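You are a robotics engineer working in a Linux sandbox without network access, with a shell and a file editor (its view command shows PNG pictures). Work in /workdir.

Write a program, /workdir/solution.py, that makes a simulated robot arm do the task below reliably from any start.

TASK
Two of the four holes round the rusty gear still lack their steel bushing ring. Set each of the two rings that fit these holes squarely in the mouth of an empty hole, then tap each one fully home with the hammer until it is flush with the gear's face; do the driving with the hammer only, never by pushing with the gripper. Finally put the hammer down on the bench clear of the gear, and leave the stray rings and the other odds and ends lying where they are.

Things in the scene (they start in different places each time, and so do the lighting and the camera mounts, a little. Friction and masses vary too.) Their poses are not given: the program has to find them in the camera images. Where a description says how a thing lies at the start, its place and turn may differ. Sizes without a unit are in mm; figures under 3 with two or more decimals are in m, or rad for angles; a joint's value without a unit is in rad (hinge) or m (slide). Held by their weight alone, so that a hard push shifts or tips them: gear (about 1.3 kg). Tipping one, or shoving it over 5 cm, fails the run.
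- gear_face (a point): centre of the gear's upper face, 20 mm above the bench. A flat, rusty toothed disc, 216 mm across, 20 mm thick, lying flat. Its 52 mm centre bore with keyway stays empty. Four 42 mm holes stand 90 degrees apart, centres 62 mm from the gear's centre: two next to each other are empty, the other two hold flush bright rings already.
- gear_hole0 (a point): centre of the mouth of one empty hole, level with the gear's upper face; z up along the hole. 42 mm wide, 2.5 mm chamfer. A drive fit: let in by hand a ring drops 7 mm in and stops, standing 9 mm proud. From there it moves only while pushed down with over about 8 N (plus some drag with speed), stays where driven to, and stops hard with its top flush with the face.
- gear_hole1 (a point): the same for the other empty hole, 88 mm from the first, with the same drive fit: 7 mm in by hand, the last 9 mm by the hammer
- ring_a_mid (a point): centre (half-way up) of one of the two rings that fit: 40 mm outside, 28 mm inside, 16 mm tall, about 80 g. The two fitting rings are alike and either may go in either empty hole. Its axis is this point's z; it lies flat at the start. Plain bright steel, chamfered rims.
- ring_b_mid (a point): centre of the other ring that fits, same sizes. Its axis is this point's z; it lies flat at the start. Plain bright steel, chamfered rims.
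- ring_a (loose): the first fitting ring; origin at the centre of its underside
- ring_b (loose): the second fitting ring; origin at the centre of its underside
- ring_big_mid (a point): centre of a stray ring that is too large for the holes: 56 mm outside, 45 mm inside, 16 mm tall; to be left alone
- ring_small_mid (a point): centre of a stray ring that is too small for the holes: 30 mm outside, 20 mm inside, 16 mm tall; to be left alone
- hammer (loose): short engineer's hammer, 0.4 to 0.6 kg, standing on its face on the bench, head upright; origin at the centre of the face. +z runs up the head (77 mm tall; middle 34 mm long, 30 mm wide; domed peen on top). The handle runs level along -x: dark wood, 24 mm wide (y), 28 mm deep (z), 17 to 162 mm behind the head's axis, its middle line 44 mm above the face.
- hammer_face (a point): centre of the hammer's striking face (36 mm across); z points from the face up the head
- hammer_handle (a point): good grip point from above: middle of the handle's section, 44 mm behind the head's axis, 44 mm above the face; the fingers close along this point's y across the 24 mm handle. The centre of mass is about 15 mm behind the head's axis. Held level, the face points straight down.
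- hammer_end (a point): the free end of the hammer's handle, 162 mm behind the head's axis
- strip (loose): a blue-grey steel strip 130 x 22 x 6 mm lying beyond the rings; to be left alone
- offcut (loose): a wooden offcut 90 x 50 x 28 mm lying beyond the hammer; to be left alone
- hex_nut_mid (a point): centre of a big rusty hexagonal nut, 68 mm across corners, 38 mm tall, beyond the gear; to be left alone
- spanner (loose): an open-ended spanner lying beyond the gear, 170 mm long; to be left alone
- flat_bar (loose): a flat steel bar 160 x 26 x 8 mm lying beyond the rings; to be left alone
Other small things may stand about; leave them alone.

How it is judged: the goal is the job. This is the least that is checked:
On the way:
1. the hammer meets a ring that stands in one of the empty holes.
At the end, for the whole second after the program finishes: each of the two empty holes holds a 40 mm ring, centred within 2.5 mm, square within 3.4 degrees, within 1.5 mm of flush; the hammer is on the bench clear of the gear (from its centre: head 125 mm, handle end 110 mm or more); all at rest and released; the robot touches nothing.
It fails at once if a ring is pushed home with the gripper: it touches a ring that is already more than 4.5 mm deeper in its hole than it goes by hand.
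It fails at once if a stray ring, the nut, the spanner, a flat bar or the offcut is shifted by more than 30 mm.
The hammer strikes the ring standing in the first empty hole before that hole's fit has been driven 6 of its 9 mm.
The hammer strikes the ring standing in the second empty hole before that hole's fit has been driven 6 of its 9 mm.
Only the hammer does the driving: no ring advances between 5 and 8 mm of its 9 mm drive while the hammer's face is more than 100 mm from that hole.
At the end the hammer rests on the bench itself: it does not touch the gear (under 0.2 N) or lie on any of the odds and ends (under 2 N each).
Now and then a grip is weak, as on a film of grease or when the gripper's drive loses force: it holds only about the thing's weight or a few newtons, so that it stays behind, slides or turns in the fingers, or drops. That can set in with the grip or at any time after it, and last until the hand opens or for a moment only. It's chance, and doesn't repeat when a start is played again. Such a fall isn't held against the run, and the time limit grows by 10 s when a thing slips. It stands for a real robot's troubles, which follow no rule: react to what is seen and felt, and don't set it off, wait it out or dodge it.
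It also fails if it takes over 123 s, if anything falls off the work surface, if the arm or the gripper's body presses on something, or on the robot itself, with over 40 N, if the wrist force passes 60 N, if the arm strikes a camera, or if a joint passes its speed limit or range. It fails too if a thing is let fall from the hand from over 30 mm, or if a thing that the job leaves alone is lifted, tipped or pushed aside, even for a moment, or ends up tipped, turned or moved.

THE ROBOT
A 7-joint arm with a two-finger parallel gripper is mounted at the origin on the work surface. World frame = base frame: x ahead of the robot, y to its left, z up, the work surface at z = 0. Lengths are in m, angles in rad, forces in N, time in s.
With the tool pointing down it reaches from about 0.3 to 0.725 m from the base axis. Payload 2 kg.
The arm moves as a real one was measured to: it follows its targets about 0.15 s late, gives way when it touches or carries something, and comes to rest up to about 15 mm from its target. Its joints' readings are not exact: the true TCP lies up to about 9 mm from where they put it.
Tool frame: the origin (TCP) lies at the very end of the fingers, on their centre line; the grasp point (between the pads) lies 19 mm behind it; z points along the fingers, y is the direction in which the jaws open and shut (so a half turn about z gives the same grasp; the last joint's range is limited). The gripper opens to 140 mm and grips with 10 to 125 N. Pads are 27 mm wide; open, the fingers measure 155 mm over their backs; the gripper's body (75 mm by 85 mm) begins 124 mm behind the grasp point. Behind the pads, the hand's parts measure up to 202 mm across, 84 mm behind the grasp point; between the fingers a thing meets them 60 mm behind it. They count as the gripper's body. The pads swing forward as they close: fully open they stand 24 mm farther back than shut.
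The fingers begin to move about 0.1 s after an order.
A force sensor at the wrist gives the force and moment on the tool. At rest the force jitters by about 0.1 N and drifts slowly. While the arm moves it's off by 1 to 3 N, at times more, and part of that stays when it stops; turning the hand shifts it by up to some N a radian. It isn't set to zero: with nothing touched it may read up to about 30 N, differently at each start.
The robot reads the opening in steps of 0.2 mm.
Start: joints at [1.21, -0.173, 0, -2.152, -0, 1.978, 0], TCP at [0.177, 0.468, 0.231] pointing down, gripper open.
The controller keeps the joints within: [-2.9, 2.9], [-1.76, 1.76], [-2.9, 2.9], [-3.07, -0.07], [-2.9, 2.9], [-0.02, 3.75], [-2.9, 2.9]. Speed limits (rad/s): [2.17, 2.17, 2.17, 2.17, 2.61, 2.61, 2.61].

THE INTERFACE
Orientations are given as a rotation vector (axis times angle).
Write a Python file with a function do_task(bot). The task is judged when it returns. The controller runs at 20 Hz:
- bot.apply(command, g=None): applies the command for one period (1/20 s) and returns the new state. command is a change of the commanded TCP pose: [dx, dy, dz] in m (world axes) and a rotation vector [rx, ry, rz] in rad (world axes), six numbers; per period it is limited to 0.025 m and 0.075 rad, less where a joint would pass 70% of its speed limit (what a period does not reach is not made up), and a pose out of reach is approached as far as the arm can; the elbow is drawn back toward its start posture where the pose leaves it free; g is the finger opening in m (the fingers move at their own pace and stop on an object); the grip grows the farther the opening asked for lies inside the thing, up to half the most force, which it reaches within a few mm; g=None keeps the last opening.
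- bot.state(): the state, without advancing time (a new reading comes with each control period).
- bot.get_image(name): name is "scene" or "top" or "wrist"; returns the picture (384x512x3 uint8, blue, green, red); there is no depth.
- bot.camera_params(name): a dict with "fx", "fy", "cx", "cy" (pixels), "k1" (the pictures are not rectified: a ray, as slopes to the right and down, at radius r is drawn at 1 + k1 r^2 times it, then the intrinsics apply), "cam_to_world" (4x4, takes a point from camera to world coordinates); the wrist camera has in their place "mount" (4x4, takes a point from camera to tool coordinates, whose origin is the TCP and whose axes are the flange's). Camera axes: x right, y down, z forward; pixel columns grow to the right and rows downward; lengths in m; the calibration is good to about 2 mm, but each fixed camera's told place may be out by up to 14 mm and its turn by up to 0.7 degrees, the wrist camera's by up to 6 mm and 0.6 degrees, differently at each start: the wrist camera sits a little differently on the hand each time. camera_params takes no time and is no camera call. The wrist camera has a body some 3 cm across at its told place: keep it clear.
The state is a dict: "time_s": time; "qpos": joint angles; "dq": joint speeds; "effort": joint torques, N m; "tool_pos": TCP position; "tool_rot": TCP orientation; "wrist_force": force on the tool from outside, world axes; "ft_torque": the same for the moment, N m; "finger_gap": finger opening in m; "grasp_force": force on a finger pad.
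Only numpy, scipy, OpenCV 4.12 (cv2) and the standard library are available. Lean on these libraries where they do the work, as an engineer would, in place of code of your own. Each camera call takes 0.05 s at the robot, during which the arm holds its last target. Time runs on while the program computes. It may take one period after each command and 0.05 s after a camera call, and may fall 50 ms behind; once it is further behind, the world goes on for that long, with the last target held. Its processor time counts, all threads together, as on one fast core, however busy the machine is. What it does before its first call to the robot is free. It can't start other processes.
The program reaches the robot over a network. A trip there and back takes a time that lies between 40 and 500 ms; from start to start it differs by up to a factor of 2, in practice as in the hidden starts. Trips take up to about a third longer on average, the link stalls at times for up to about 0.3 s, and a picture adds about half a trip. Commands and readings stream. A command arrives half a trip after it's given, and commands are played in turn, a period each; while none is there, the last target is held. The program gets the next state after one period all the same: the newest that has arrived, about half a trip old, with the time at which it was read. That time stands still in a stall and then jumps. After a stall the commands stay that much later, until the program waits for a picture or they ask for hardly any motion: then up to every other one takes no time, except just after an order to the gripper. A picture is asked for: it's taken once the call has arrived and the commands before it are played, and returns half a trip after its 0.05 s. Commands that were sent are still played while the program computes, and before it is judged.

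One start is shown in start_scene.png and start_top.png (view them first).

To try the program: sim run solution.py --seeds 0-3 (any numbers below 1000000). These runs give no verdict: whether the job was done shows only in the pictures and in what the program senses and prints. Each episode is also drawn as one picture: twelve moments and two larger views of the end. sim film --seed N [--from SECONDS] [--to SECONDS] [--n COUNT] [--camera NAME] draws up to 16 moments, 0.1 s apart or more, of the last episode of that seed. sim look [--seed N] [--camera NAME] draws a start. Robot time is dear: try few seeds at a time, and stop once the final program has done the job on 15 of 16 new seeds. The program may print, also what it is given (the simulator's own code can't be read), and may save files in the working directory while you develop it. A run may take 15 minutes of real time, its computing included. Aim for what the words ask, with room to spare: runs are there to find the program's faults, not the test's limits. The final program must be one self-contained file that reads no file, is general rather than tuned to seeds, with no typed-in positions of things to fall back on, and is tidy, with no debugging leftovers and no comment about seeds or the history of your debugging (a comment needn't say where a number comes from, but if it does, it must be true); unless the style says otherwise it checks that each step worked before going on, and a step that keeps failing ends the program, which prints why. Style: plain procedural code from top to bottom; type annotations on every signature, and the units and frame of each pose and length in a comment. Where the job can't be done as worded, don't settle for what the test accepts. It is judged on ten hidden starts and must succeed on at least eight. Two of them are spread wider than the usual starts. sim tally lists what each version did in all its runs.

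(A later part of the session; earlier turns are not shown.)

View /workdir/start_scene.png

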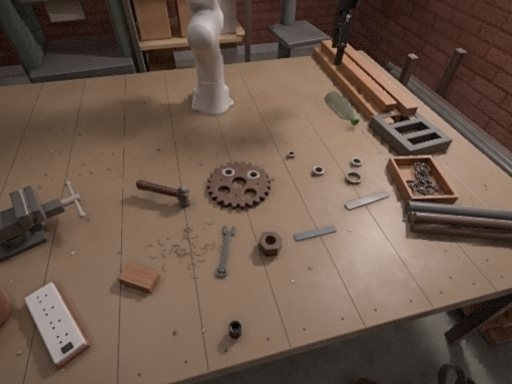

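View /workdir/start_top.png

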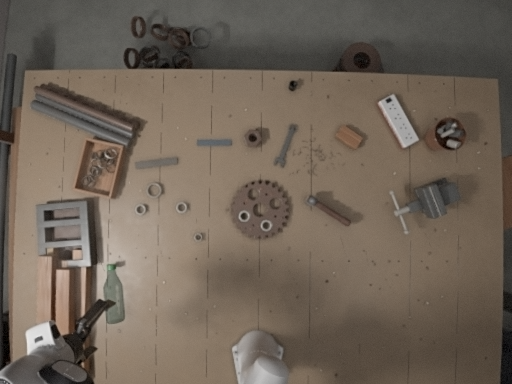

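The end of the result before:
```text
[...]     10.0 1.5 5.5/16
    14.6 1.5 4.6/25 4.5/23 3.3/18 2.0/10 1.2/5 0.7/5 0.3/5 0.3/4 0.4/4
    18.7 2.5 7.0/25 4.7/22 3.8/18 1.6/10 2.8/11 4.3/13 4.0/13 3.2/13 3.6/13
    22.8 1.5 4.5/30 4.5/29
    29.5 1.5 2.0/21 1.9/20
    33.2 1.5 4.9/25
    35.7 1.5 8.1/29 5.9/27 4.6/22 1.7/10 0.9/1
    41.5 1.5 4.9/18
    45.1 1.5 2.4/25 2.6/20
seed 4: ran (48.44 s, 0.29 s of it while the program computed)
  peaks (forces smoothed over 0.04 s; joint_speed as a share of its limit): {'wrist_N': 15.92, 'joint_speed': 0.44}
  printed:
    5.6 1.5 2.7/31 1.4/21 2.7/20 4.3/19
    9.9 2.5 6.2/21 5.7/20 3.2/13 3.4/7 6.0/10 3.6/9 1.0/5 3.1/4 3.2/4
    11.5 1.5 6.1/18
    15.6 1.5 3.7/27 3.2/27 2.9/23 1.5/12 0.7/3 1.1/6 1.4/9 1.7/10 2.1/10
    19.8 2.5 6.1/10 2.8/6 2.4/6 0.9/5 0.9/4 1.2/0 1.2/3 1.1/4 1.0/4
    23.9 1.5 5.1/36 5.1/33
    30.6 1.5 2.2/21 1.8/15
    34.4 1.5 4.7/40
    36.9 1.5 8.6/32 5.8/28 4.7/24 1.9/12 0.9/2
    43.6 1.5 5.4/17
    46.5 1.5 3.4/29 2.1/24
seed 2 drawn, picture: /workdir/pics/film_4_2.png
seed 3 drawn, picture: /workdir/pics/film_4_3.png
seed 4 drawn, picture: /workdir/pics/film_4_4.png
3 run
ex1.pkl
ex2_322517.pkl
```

```bash
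cd /workdir; python -c "import matplotlib" ; cat > kin.py <<'E'
import numpy as np
from scipy.spatial.transform import Rotation as R
DH=[(0,.333,0),(0,0,-np.pi/2),(0,.316,np.pi/2),(.0825,0,np.pi/2),(-.0825,.384,-np.pi/2),(0,0,np.pi/2),(.088,0,np.pi/2)]
def fk(q,L=0.107):
    T=np.eye(4);ax=[]
    for (a,d,al),t in zip(DH,q):
        ca,sa,c,s=np.cos(al),np.sin(al),np.cos(t),np.sin(t)
        T=T@np.array([[c,-s,0,a],[s*ca,c*ca,-sa,-d*sa],[s*sa,c*sa,ca,d*ca],[0,0,0,1]]);ax.append((T[:3,3].copy(),T[:3,2].copy()))
    p=T[:3,3]+L*T[:3,2]
    J=np.array([np.r_[np.cross(z,p-o),z] for o,z in ax]).T
    return p,T[:3,:3],J
E
python -c "
import cv2,numpy as np,pickle
from kin import *
np.set_printoptions(precision=1,suppress=True,linewidth=190)
c,l,p=pickle.load(open('d/ex2_322517.pkl','rb'))
for k in (0,300,600):
  s=l[k][2];P,M,J=fk(s['qpos'],0);print(1e3*M.T@(s['tool_pos']-P),1e3*(R.from_matrix(M).inv()*R.from_rotvec(s['tool_rot'])).as_rotvec())
print(c['wrist']['mount']*1e3)
q0=None;n=0
for i,(a,b,s,t) in enumerate(l):
  if t=='': q0=None;continue
  if q0 is None:q0=s['qpos'];print('--')
  if i%3==0 and (s['time_s']<20 or t=='touch'):
    P,M,J=fk(s['qpos'],0.35);e=np.r_[a-s['tool_pos'],(R.from_rotvec(b)*R.from_rotvec(s['tool_rot']).inv()).as_rotvec()]
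    print('%.2f'%s['time_s'],s['tool_pos']*1e3,e*1e3,(s['qpos']-q0)*1e3,np.linalg.pinv(J)@e*1e3,s['wrist_force'] if t=='touch' else '')
im=[x[1] for x in p[1:]];im+=[im[0]]*(12-len(im))
cv2.imwrite('m.png',np.vstack([np.hstack(im[i:i+3]) for i in (1,4,7)]))
"
```

View /workdir/m.png

```text
[ -0.   -0.  350.9] [ 0. -0. -0.]
[  0.   -0.  350.9] [0. 0. 0.]
[ -0.   -0.  350.9] [ 0.  0. -0.]
[[    0.5   977.9   209.2   -69.1]
 [-1000.      0.4     0.7    15.7]
 [    0.6  -209.2   977.9  -223.6]
 [    0.      0.      0.   1000. ]]
--
4.55 [619.1 199.5 128.9] [ -2.6   2.    1.3   7.9  24.  -17.2] [-7.5 -0.   8.5  1.1 -0.  -0.7  0.6] [ -6.6  12.8   2.2  28.   17.7 -36.7   5.8] 
4.71 [619.  200.4 128.6] [ -2.9   1.4   1.9   4.4  26.4 -19.2] [-21.   -0.   22.7   2.   -0.   -0.8   1.6] [ -5.5  14.    1.1  32.1  14.9 -42.8   9.7] 
4.86 [618.7 201.4 128.4] [ -3.1   0.5   2.4   0.4  28.3 -20.5] [-33.1  -0.   35.8   3.1  -0.   -1.6   3.2] [ -4.3  15.1  -0.1  35.6  11.3 -48.1  13.1] 
5.01 [618.  202.4 128.9] [ -2.7  -0.7   2.3  -4.   27.7 -20.1] [-45.   -0.   48.6   6.3  -0.   -6.5   6.4] [ -3.1  16.1  -1.4  36.7   6.7 -48.7  15.2] 
5.16 [617.2 203.1 129.6] [ -2.1  -1.7   1.8  -8.8  25.7 -18.4] [-56.4  -0.   60.5   9.9  -0.  -12.5   9.9] [ -1.4  17.1  -2.5  36.6   1.3 -47.   16.8] 
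5.31 [616.3 203.7 130.2] [ -1.2  -2.9   1.3 -14.1  22.8 -15.8] [-67.   -0.   71.6  13.3  -0.  -18.5  13.4] [  0.4  18.   -3.8  36.   -4.8 -44.1  17.9] 
--
7.12 [612.8 201.7  36. ] [  4.7  -0.8   4.5   0.8 -23.4   3.8] [0. 0. 0. 0. 0. 0. 0.] [  2.8 -14.1  -3.1 -15.4  -7.1  24.   -0. ] 
7.28 [612.9 201.7  35.9] [  6.2  -1.1   6.1   0.5 -31.2   3.4] [-4.9  0.   5.2  0.1 -2.6  0.3 -0. ] [  4.3 -19.   -4.6 -20.7  -9.7  31.7   2. ] 
7.42 [612.9 201.8  35.8] [  7.8  -1.4   7.7   0.3 -39.2   2.2] [-9.5  0.  10.4  0.1 -5.3  0.5 -0. ] [  5.8 -24.1  -6.2 -26.  -12.3  39.5   4.7] 
7.58 [614.1 201.8  36.1] [  8.1  -1.7   9.   -0.  -43.6   0.1] [-13.7  -0.2  14.8   0.1  -8.7   3.8  -0. ] [  7.1 -28.8  -7.4 -31.3 -14.   44.1   7.9] 
7.72 [616.2 201.7  37.5] [  6.7  -2.    8.9  -0.4 -43.1  -3.1] [-17.1  -1.9  18.1   0.1 -12.9   8.4  -0. ] [  8.2 -31.8  -8.1 -36.5 -14.1  45.7  11.6] 
7.88 [618.7 201.7  39.6] [  4.2  -2.2   7.5  -0.9 -39.   -7.6] [-20.3  -4.6  21.3   0.1 -17.7  13.    0. ] [  8.9 -32.9  -8.3 -41.6 -13.1  45.7  15.9] 
8.03 [620.9 201.6  41.3] [  1.1  -2.4   5.7  -0.9 -33.2 -11.2] [-22.9  -6.8  24.    0.1 -22.2  17.2   1.9] [  9.2 -33.8  -8.  -46.8 -11.4  44.4  18.8] 
8.17 [622.1 201.5  42.4] [ -1.8  -2.5   4.   -0.6 -27.  -13.5] [-25.   -8.8  26.5  -1.1 -26.2  20.8   5. ] [  8.8 -34.   -7.2 -50.7  -9.2  42.1  20. ] 
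8.32 [622.  201.3  42.8] [ -3.7  -2.4   2.6  -0.  -21.1 -14.2] [-27.1 -12.1  29.2  -5.7 -29.9  24.8   9.3] [  7.8 -32.2  -6.2 -50.3  -6.8  38.   19.3] 
8.47 [620.9 201.   42.6] [ -4.4  -2.2   1.8   0.6 -17.  -13.5] [-28.9 -15.2  31.8 -11.1 -32.3  27.4  13.6] [  6.6 -29.4  -5.1 -47.1  -4.9  34.   17.1] 
8.62 [619.2 200.8  41.9] [ -3.8  -2.    1.6   1.3 -15.1 -11.6] [-30.9 -17.6  34.6 -16.5 -33.8  28.8  17.6] [  5.2 -26.3  -4.1 -41.9  -3.6  30.3  14.1] 
8.78 [617.2 200.6  40.8] [ -2.4  -1.7   2.1   1.7 -15.3  -8.9] [-33.2 -19.2  37.6 -21.2 -34.5  29.1  20.7] [  4.  -23.2  -3.5 -35.6  -3.2  27.5  10.8] 
8.93 [615.5 200.6  39.8] [ -0.6  -1.5   2.9   1.6 -16.5  -6.1] [-35.9 -19.8  40.7 -24.3 -34.6  29.1  22.6] [  3.2 -20.6  -3.3 -29.3  -3.7  24.9   7.9] 
9.07 [614.6 200.7  39.1] [  1.   -1.5   3.8   1.  -17.9  -3.7] [-38.8 -19.8  44.  -26.  -34.6  29.1  23.4] [  2.9 -18.6  -3.4 -23.6  -4.8  22.4   6. ] 
9.22 [614.2 200.9  38.8] [  2.3  -1.6   4.4  -0.3 -18.8  -1.6] [-41.8 -19.8  47.1 -26.4 -34.6  29.1  23.4] [  3.  -16.6  -3.7 -18.6  -6.4  19.9   4.9] 
9.38 [614.2 201.   38.8] [  3.4  -1.6   4.9  -1.8 -19.3   0.2] [-44.7 -19.8  50.1 -26.4 -35.   29.1  23.4] [  3.2 -14.6  -4.1 -14.   -8.2  17.4   4.3] 
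9.53 [614.2 200.9  38.8] [  4.5  -1.6   5.4  -2.9 -19.9   1.7] [-47.4 -19.8  52.8 -26.4 -36.1  29.1  23.4] [  3.5 -12.6  -4.5  -9.4  -9.6  14.9   3.9] 
--
--
13.30 [616.4 -78.9 124.7] [-6.2  4.7  6.  23.6 11.2  6.7] [-0.1  0.   1.   0.  -0.   0.   0. ] [ -8.  -14.2   4.4   0.3  22.3 -28.2 -23.1] 
13.44 [616.5 -78.3 124.6] [-7.5  4.9  7.3 27.  13.4  7.2] [-3.4  0.   5.1  0.  -0.   0.   0. ] [ -9.6 -17.1   4.7   0.3  25.5 -33.7 -26.8] 
13.60 [616.5 -78.3 124.5] [-8.7  5.7  8.7 29.4 15.5  9.1] [-10.9  -0.   12.1   0.1  -0.   -0.    0. ] [-10.1 -20.1   5.3   0.3  27.3 -39.2 -29.6] 
13.75 [615.9 -77.8 125.1] [-9.4  5.8  9.3 30.7 16.2 10.4] [-18.4  -1.2  19.9   0.8   0.   -3.4   0. ] [-10.7 -21.9   5.6  -0.4  28.5 -41.1 -32. ] 
13.89 [614.8 -77.3 126.5] [-9.3  6.   8.9 31.3 15.8 12.1] [-25.7  -4.2  27.2   1.3  -0.   -8.9   0. ] [-11.  -21.4   5.8  -0.8  29.3 -39.9 -34. ] 
14.05 [613.3 -77.  128. ] [-8.6  6.1  8.1 31.  14.6 14.1] [-33.7  -7.8  34.9   1.3   0.  -15.1   0. ] [-10.9 -19.5   6.   -0.9  29.5 -36.8 -35.6] 
14.20 [612.1 -76.5 129.2] [-7.8  6.   7.3 30.5 12.9 15.7] [-40.7 -10.7  41.8   1.3  -0.  -20.4  -0.1] [-10.9 -17.6   6.1  -0.9  29.4 -33.3 -36.9] 
14.35 [611.1 -76.1 130.1] [-6.9  6.   6.5 29.8 11.1 16.2] [-47.1 -13.   48.3   1.3  -0.  -24.7  -1.3] [-10.6 -15.8   6.1  -1.   29.1 -29.6 -36.8] 
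14.50 [610.3 -75.8 130.7] [-6.1  5.9  5.8 28.8  9.5 16. ] [-53.1 -14.6  54.3   1.3  -0.  -27.8  -3. ] [-10.2 -14.1   6.   -1.1  28.5 -26.2 -35.8] 
14.65 [609.9 -75.4 131. ] [-5.5  5.7  5.3 27.7  8.2 15.3] [-58.7 -15.5  60.    1.3  -0.  -29.5  -4.7] [ -9.8 -13.    5.8  -1.2  27.7 -23.6 -34.4] 
14.79 [609.7 -75.1 131. ] [-5.1  5.4  5.  26.5  7.3 14.3] [-63.5 -15.7  65.    1.3  -0.  -30.1  -6. ] [ -9.4 -12.4   5.5  -1.3  26.7 -21.8 -32.7] 
14.95 [609.7 -74.8 131. ] [-4.8  5.1  4.9 25.1  6.6 13.2] [-68.4 -15.7  70.2   1.3  -0.  -30.1  -7.2] [ -8.9 -12.    5.2  -1.5  25.4 -20.4 -30.8] 
15.10 [609.8 -74.5 130.9] [-4.5  4.7  4.7 23.6  6.  12.4] [-72.6 -15.7  74.7   1.3  -0.  -30.1  -7.9] [ -8.5 -11.7   4.8  -1.7  23.9 -19.1 -29. ] 
15.25 [609.8 -74.2 130.9] [-4.3  4.3  4.5 21.9  5.4 11.7] [-76.5 -15.7  78.9   1.3  -0.  -30.1  -8.2] [ -8.1 -11.4   4.4  -1.9  22.2 -17.8 -27.4] 
15.39 [609.8 -73.9 130.8] [-4.   3.8  4.4 20.1  4.8 11.3] [-79.9 -15.7  82.5   1.3  -0.  -30.1  -8.2] [ -7.6 -11.    4.   -2.1  20.5 -16.4 -25.9] 
15.55 [609.8 -73.6 130.8] [-3.8  3.2  4.2 18.1  4.2 10.8] [-83.4 -15.7  86.2   1.3  -0.  -30.1  -8.2] [ -7.1 -10.7   3.6  -2.2  18.4 -15.1 -24.3] 
15.69 [609.8 -73.4 130.8] [-3.5  2.7  4.1 16.1  3.6 10.4] [-86.2 -15.7  89.3   1.3  -0.  -30.1  -8.2] [ -6.6 -10.4   3.1  -2.4  16.4 -13.8 -22.7] 
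--
17.51 [638.4 -73.9  48.6] [  4.1  -1.6   2.4  -0.7 -11.8 -12.5] [-0.6 -0.   0.6  2.8 -0.  -0.  -0. ] [-0.1 -1.8 -2.1  1.2  2.3  8.8  9. ] 
17.66 [638.5 -73.8  48.6] [  5.   -2.1   3.   -1.6 -14.7 -15.8] [-2.1 -0.   2.1  2.8 -0.   0.  -0. ] [ 0.2 -2.3 -3.   1.2  2.1 11.2 12. ] 
17.81 [638.5 -73.7  48.5] [  6.   -2.7   3.5  -2.7 -17.5 -18.9] [-3.5 -0.   3.5  2.8 -0.   0.   0.1] [ 0.7 -2.8 -3.9  1.2  1.6 13.6 15.1] 
17.95 [638.8 -74.   48.8] [  6.6  -2.9   3.8  -3.7 -19.6 -20.1] [-4.9 -0.   4.4  3.5 -0.  -0.   1.4] [ 1.4 -3.3 -4.4  0.5  0.9 16.1 16.8] 
18.11 [639.5 -74.4  49.4] [  6.6  -2.8   3.5  -4.7 -20.6 -18.9] [-6.4 -0.   5.3  4.9 -0.   0.   4.1] [ 2.  -3.8 -4.5 -1.3 -0.2 18.5 16.9] 
18.26 [640.1 -74.7  49.9] [  6.5  -2.6   3.2  -5.8 -21.4 -16.4] [-7.6 -0.   6.   6.1 -0.   0.   7. ] [ 2.5 -4.4 -4.4 -3.4 -1.4 21.  15.8] 
18.41 [640.6 -74.9  50.4] [  6.3  -2.5   2.7  -6.8 -21.9 -12.8] [-8.5  0.   6.6  7.1 -0.   0.   9.9] [ 2.9 -4.9 -4.1 -5.8 -2.9 23.4 13.7] 
18.56 [641.  -75.   50.7] [  6.   -2.4   2.2  -8.  -22.3  -8.7] [-9.3  0.   7.3  7.8 -0.   0.  12.2] [ 3.2 -5.4 -3.8 -8.2 -4.4 25.9 11.2] 
18.70 [641.3 -74.9  50.8] [  5.6  -2.5   1.9  -9.2 -22.2  -5.1] [-9.8  0.   8.   7.8 -0.   1.  13.7] [  3.5  -6.   -3.7 -10.1  -6.1  27.3   8.8] 
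18.84 [641.8 -74.7  50.9] [  4.9  -2.8   1.5 -10.5 -21.4  -2.1] [-10.4  -0.    8.8   7.8  -0.    2.2  14.2] [  3.7  -6.5  -3.8 -12.1  -7.8  28.    7. ] 
18.97 [642.1 -74.5  50.9] [  4.3  -3.1   1.1 -11.9 -20.5   0.4] [-10.8  -0.    9.6   7.8   0.    3.   14.2] [  4.   -7.1  -4.1 -14.   -9.6  28.7   5.6] 
19.16 [642.4 -74.1  51. ] [  3.5  -3.7   0.6 -13.5 -19.5   2.6] [-11.5  -0.   10.8   7.8  -0.    3.8  14.2] [  4.2  -7.6  -4.7 -15.9 -11.6  29.3   4.4] 
19.31 [642.5 -74.   51. ] [  2.9  -4.2   0.3 -14.7 -18.9   4.3] [-11.9  -0.   11.6   7.8  -0.7   4.   14.2] [  4.2  -8.2  -5.  -17.8 -13.   30.1   3.3] 
19.46 [642.5 -74.1  51. ] [  2.3  -4.5  -0.1 -15.5 -18.4   6. ] [-12.2  -0.   12.    7.8  -1.4   4.   14.2] [  4.3  -8.8  -5.2 -19.7 -14.1  31.    2.1] 
19.61 [642.5 -74.3  51. ] [  1.8  -4.6  -0.5 -15.4 -18.1   6.6] [-12.6  -0.   12.7   7.8  -3.2   4.   14.2] [  4.   -9.4  -5.2 -21.6 -14.1  32.    1.3] 
19.76 [642.4 -74.5  51. ] [  1.3  -4.6  -0.8 -14.6 -17.8   6.3] [-13.   -0.   13.3   7.8  -5.4   4.   14.2] [  3.4 -10.   -5.  -23.5 -13.3  33.    0.6] 
--
--
--
--
37.75 [443.2 -74.7  20.2] [  2.8  -6.5   1.3 -13.3 -20.6  19.3] [ -0.    0.   -0.4   4.2 -19.2  19.7 -11.1] [ -4.4  -8.4  -4.4 -13.3 -17.9  27.5 -13. ] [-0.6 -2.2 -8.2]
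37.90 [443.2 -74.7  20.2] [  2.8  -6.6  -0.2 -13.3 -20.6  19.3] [  0.   -0.   -0.4   4.2 -19.2  19.7 -11.1] [ -4.4  -4.7  -4.4 -13.9 -18.   31.7 -12.9] [-0.4 -2.3 -8.1]
38.05 [443.2 -74.7  20.2] [  2.8  -6.6  -1.7 -13.3 -20.6  19.3] [  0.   -0.   -0.4   4.2 -19.2  19.7 -11.1] [ -4.4  -0.9  -4.4 -14.4 -18.   36.  -12.9] [-0.4 -2.2 -8.3]
38.19 [443.2 -74.7  20.2] [  2.8  -6.6  -3.2 -13.3 -20.6  19.3] [ -0.   -0.   -0.4   4.2 -19.2  19.7 -11.1] [ -4.4   2.9  -4.4 -14.9 -18.1  40.3 -12.9] [-0.5 -2.2 -8.3]
38.35 [442.9 -74.6  19.9] [  3.1  -6.6  -4.4 -13.3 -20.7  19.3] [  0.   -0.   -0.5   3.3 -19.2  20.5 -11.1] [ -4.4   6.7  -4.4 -14.5 -18.1  43.8 -12.8] [-0.4 -2.2 -8. ]
38.50 [442.4 -74.6  19.2] [  3.7  -6.7  -5.2 -13.3 -20.2  19.4] [  0.   -0.   -0.5   0.7 -19.2  23.6 -11.1] [ -4.4  10.5  -4.4 -12.3 -18.2  45.  -12.7] [-0.7 -2.3 -8.4]
38.65 [441.9 -74.5  18.5] [  4.1  -6.7  -6.  -13.1 -19.4  19.3] [ -0.    0.2  -0.5  -2.1 -19.2  27.4 -11.1] [ -4.4  14.2  -4.4 -10.  -18.4  45.6 -12.6] [-0.5 -2.  -8.5]
38.80 [441.7 -74.4  17.3] [  4.3  -6.8  -6.3 -13.1 -18.9  19.3] [  0.    2.3  -0.5  -3.6 -19.3  31.6 -11.1] [ -4.4  16.   -4.5  -8.8 -18.5  45.7 -12.5] [-0.6 -1.8 -8.7]
38.95 [441.7 -74.5  15.7] [  4.3  -6.8  -6.2 -13.  -18.9  19.3] [ -0.    6.4  -0.5  -4.2 -19.3  36.2 -11.1] [ -4.4  15.9  -4.5  -8.7 -18.5  45.4 -12.4] [-0.4 -2.6 -8.2]
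39.10 [441.8 -74.5  14.1] [  4.3  -6.7  -6.1 -13.  -19.   19.2] [ -0.   10.8  -0.6  -4.3 -19.4  40.7 -11.1] [ -4.3  15.5  -4.6  -8.8 -18.6  45.2 -12.2] [-0.3 -2.4 -8.7]
39.24 [441.8 -74.5  12.7] [  4.2  -6.7  -6.2 -13.  -19.   19.2] [  0.   14.6  -0.7  -4.6 -19.5  44.7 -11.1] [ -4.3  15.7  -4.6  -8.9 -18.6  45.5 -12.1] [-0.7 -2.3 -8.5]
39.40 [441.8 -74.5  11.1] [  4.2  -6.7  -6.1 -13.  -19.   19.1] [  0.   18.6  -0.7  -5.  -19.6  49.1 -11.1] [ -4.2  15.6  -4.6  -8.8 -18.7  45.3 -11.9] [-0.5 -2.2 -8.2]
39.55 [441.8 -74.6   9.6] [  4.2  -6.7  -6.1 -12.9 -19.   19.1] [ -0.   22.5  -0.7  -5.4 -19.7  53.4 -11.1] [ -4.2  15.8  -4.7  -8.7 -18.7  45.4 -11.8] [-0.3 -2.3 -8.6]
39.70 [441.8 -74.6   8.1] [  4.2  -6.6  -6.1 -12.9 -19.   19. ] [ -0.   26.4  -0.8  -5.7 -19.8  57.6 -11.1] [ -4.1  15.9  -4.7  -8.6 -18.8  45.4 -11.7] [-0.6 -2.3 -8.4]
39.84 [441.8 -74.6   6.7] [  4.2  -6.6  -6.2 -12.9 -19.   19. ] [  0.   30.1  -0.8  -6.  -19.9  61.6 -11.1] [ -4.1  16.2  -4.8  -8.5 -18.8  45.6 -11.5] [-0.7 -2.3 -8.4]
40.00 [441.8 -74.6   5.1] [  4.2  -6.6  -6.1 -12.9 -19.1  18.9] [ -0.   34.3  -0.9  -6.3 -20.1  66.1 -11.1] [ -4.   16.   -4.8  -8.4 -18.9  45.4 -11.4] [-0.7 -2.4 -8.3]
40.15 [441.8 -74.7   3.6] [  4.2  -6.6  -6.1 -12.8 -19.   18.9] [ -0.   38.3  -0.9  -6.5 -20.2  70.3 -11.1] [ -3.9  16.1  -4.9  -8.4 -18.9  45.5 -11.2] [-0.5 -2.7 -8.4]
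40.30 [441.8 -74.7   2.1] [  4.2  -6.5  -6.1 -12.8 -19.1  18.8] [ -0.   42.3  -1.   -6.8 -20.3  74.6 -11.1] [ -3.9  16.2  -4.9  -8.3 -19.   45.5 -11.1] [-0.5 -2.  -8.6]
40.45 [441.9 -74.8   1.3] [  4.2  -6.4  -6.8 -12.6 -19.   18.7] [ -0.   44.5  -1.1  -6.9 -20.6  77.  -11.1] [ -3.8  18.   -4.9  -8.4 -18.7  47.3 -11. ] [-2.6 -1.3 -2.7]
40.60 [441.8 -74.8   1.3] [  4.2  -6.4  -8.3 -12.6 -19.   18.7] [ -0.   44.5  -1.1  -6.9 -20.6  77.  -11.1] [ -3.8  22.   -4.9  -8.6 -18.8  51.5 -10.9] [-2.8 -1.2 -2.3]
40.74 [441.8 -74.8   1.3] [  4.2  -6.5  -9.8 -12.6 -19.1  18.6] [  0.   44.5  -1.1  -7.  -20.6  77.  -11.1] [ -3.8  26.   -4.9  -8.8 -18.8  55.8 -10.9] [-2.7 -1.3 -1.4]
40.90 [441.8 -74.8   1.2] [  4.2  -6.5 -11.2 -12.6 -19.   18.6] [  0.   44.5  -1.1  -7.1 -20.6  77.3 -11.1] [ -3.8  30.   -4.9  -8.9 -18.9  59.8 -10.8] [-2.8 -1.3  0.1]
41.05 [441.8 -74.8   1.2] [  4.3  -6.4 -12.7 -12.5 -18.9  18.5] [ -0.   44.5  -1.1  -7.3 -20.7  77.6 -11.1] [ -3.8  34.   -4.9  -9.  -18.8  63.7 -10.8] [-3.5 -1.1  2.1]
41.20 [441.7 -74.8   1.2] [  4.3  -6.4 -12.7 -12.5 -18.8  18.4] [ -0.   44.5  -1.1  -7.5 -20.9  77.9 -11.1] [ -3.8  34.1  -4.9  -8.8 -18.7  63.5 -10.8] [-4.1 -1.   4.2]
41.35 [441.7 -74.8   1.1] [  4.3  -6.4 -12.6 -12.4 -18.7  18.3] [ -0.   44.5  -1.1  -7.7 -21.   78.2 -11.1] [ -3.8  34.1  -4.9  -8.6 -18.6  63.2 -10.7] [-4.5 -0.8  6.3]
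41.50 [441.7 -74.8   1.1] [  4.3  -6.4 -12.6 -12.3 -18.7  18.2] [  0.   44.5  -1.1  -7.8 -21.1  78.3 -11.1] [ -3.8  34.1  -4.9  -8.5 -18.5  63.  -10.7] [-4.8 -0.7  7.1]
41.65 [441.7 -74.8   1.1] [  4.3  -6.4 -12.6 -12.3 -18.7  18.2] [ -0.   44.5  -1.1  -7.8 -21.1  78.3 -11.1] [ -3.8  34.1  -4.9  -8.5 -18.5  63.  -10.7] [-4.9 -0.7  7.2]
41.80 [441.7 -74.8   1.1] [  4.3  -6.4 -12.6 -12.3 -18.7  18.2] [ -0.   44.5  -1.1  -7.8 -21.1  78.3 -11.1] [ -3.8  34.1  -4.9  -8.5 -18.5  63.  -10.7] [-4.8 -0.7  7.1]
--
--
Traceback (most recent call last):
  File "<string>", line 1, in <module>
    import matplotlib
ModuleNotFoundError: No module named 'matplotlib'
```

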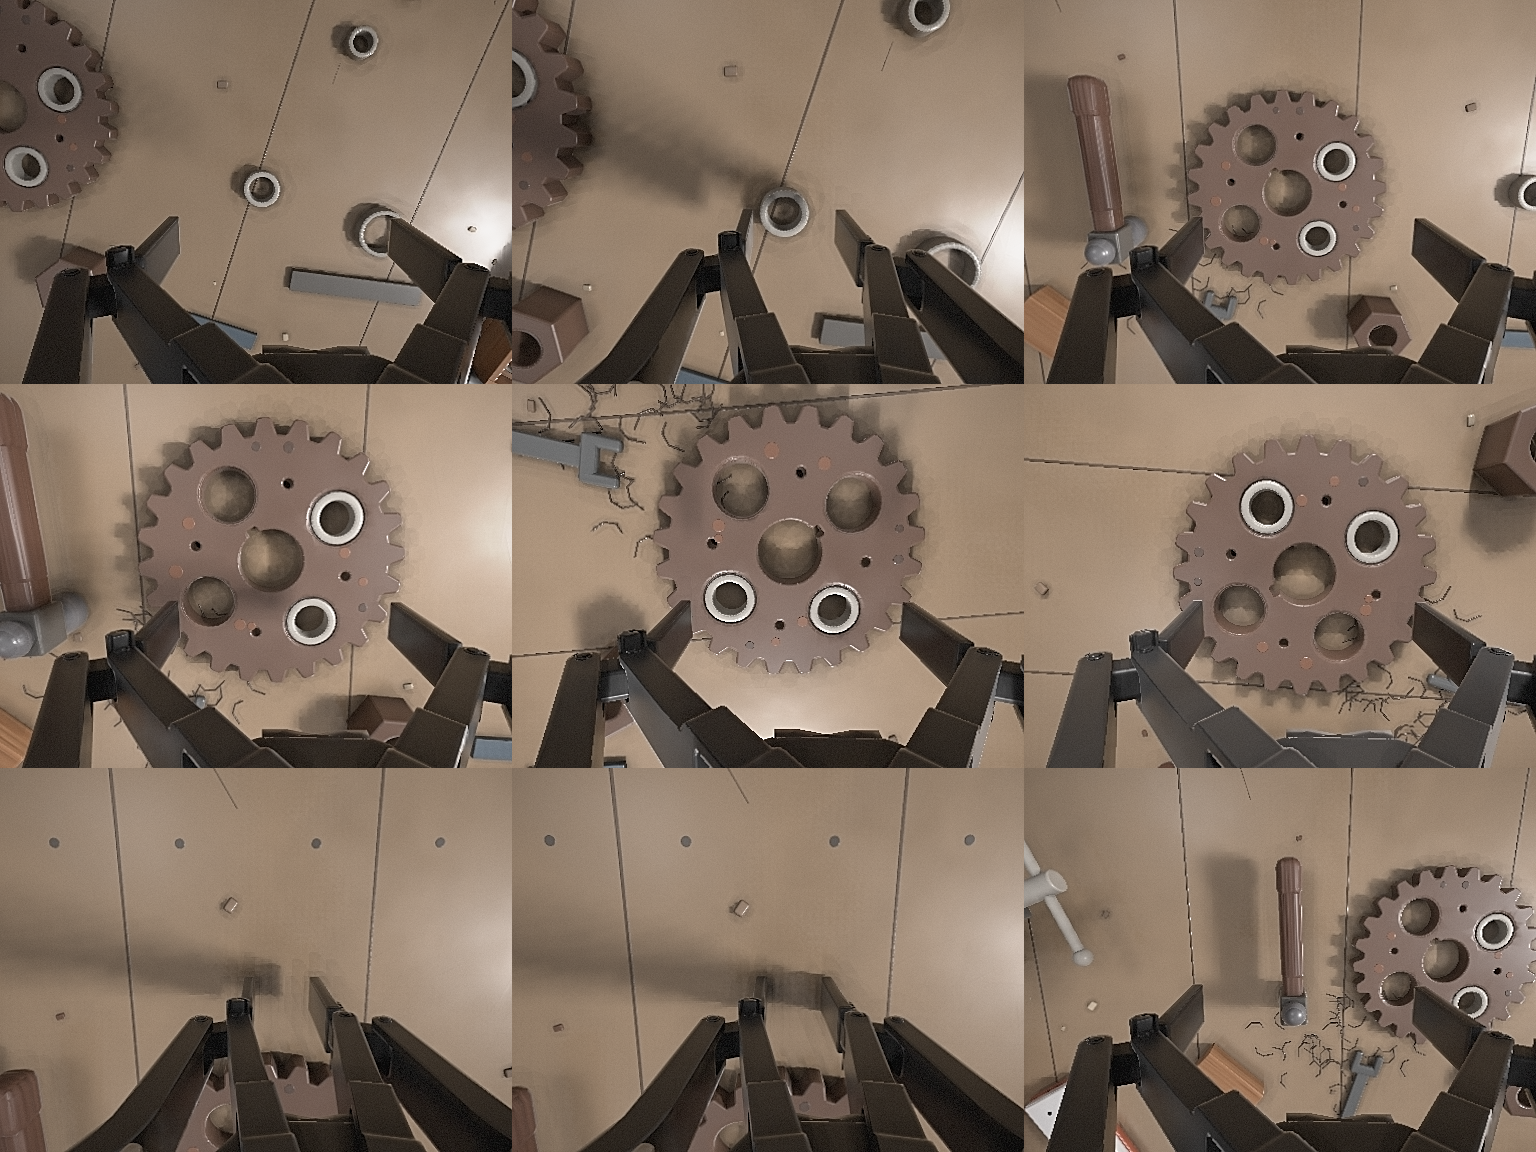

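```bash
cd /workdir; cat > plot.py <<'E'
import numpy as np,cv2
def plot(series,w=760,h=260,title='',dots=False,yl=None):
    im=np.full((h,w,3),255,np.uint8)
    X=np.concatenate([s[0] for s in series]);Y=np.concatenate([s[1] for s in series])
    x0,x1=X.min(),X.max();y0,y1=yl or (Y.min(),Y.max()+1e-9)
    f=lambda x,y:np.c_[(np.asarray(x)-x0)/(x1-x0)*(w-50)+45,(y1-np.asarray(y))/(y1-y0)*(h-30)+10].astype(np.int32)
    for y in np.linspace(y0,y1,5):
        p=f([x0,x1],[y,y]);cv2.line(im,tuple(p[0]),tuple(p[1]),(220,)*3);cv2.putText(im,'%.3g'%y,(0,p[0][1]+4),0,.38,0)
    for x in np.linspace(x0,x1,9):
        p=f([x,x],[y0,y1]);cv2.line(im,tuple(p[0]),tuple(p[1]),(220,)*3);cv2.putText(im,'%.4g'%x,(p[0][0]-22,h-4),0,.38,0)
    for s,c in zip(series,[(200,0,0),(0,140,0),(0,0,220),(0,0,0),(200,0,200),(0,160,200),(160,160,0)]):
        p=f(*s)
        if dots:
            for q in p:cv2.circle(im,tuple(q),1,c,-1)
        else: cv2.polylines(im,[p],False,c,1,cv2.LINE_AA)
    cv2.putText(im,title,(50,22),0,.5,0);return im
def grid(ims,n=2,f='m.png'):
    ims=list(ims);ims+=[ims[0]*0]*(-len(ims)%n);cv2.imwrite(f,np.vstack([np.hstack(ims[i:i+n]) for i in range(0,len(ims),n)]))
E
cat > ident.py <<'E'
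import pickle
from kin import *;from plot import *
c,l,p=pickle.load(open('d/ex2_322517.pkl','rb'))
t=np.array([x[2]['time_s'] for x in l]);Q=np.array([x[2]['qpos'] for x in l]);DQ=np.array([x[2]['dq'] for x in l])
q0=np.array([1.21,-0.1733,0,-2.1523,0,1.9782,0])
def emu(k):
    q=q0.copy();o=[];tp=t[0]
    for (a,b,s,_) in l:
      for rep in range(1):
        for it in range(2):
            P,M,J=fk(q,.3509);e=np.r_[a-P,(R.from_rotvec(b)*R.from_matrix(M).inv()).as_rotvec()]
            Ji=np.linalg.pinv(J);q=q+Ji@e+((np.eye(7)-Ji@J)@(q0-q)*k if it==0 else 0)
      o.append(q)
    return np.array(o)
for k in (0,.02,.04,.05,.06,.08,.1,.15):
    C=emu(k);print(k,[np.round(np.std((C[:-d]-Q[d:]),0)*1e3,1) for d in (7,)])
C=emu(.05)
for d in range(4,10):print(d,np.round(np.std((C[:-d]-Q[d:]),0)*1e3,1))
d=7
grid([plot([(t[d:],(C[:-d]-Q[d:])[:,j]*1e3),(t,np.clip(DQ[:,j]*200,-50,50))],title=str(j+1),yl=(-60,60),w=1500,h=190) for j in range(7)],1)
E
python ident.py
```

View /workdir/m.png

```text
0 [array([241.1,  62.1, 232.4,  33.9, 162.2,  42.5, 112. ])]
0.02 [array([195.3,  47.2, 187.9,  33.4, 127.3,  38.1,  90.1])]
0.04 [array([196.7,  46. , 189.1,  33.3, 125.4,  37.6,  89.5])]
0.05 [array([197.2,  45.6, 189.6,  33.3, 124.9,  37.5,  89.5])]
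0.06 [array([197.6,  45.3, 189.9,  33.3, 124.6,  37.4,  89.5])]
0.08 [array([198.2,  44.9, 190.3,  33.2, 124.2,  37.2,  89.7])]
0.1 [array([198.5,  44.6, 190.6,  33.2, 124. ,  37.1,  89.8])]
0.15 [array([199. ,  44.2, 190.9,  33.1, 123.8,  37. ,  90. ])]
4 [202.4  61.4 188.1  52.8 125.   48.5 115.5]
5 [200.7  55.7 188.5  46.2 124.9  44.6 105.6]
6 [198.9  50.4 189.   39.6 124.9  40.9  96.8]
7 [197.2  45.6 189.6  33.3 124.9  37.5  89.5]
8 [195.6  41.6 190.1  27.3 124.9  34.5  84. ]
9 [194.   38.7 190.8  22.2 125.   32.2  80.9]
```

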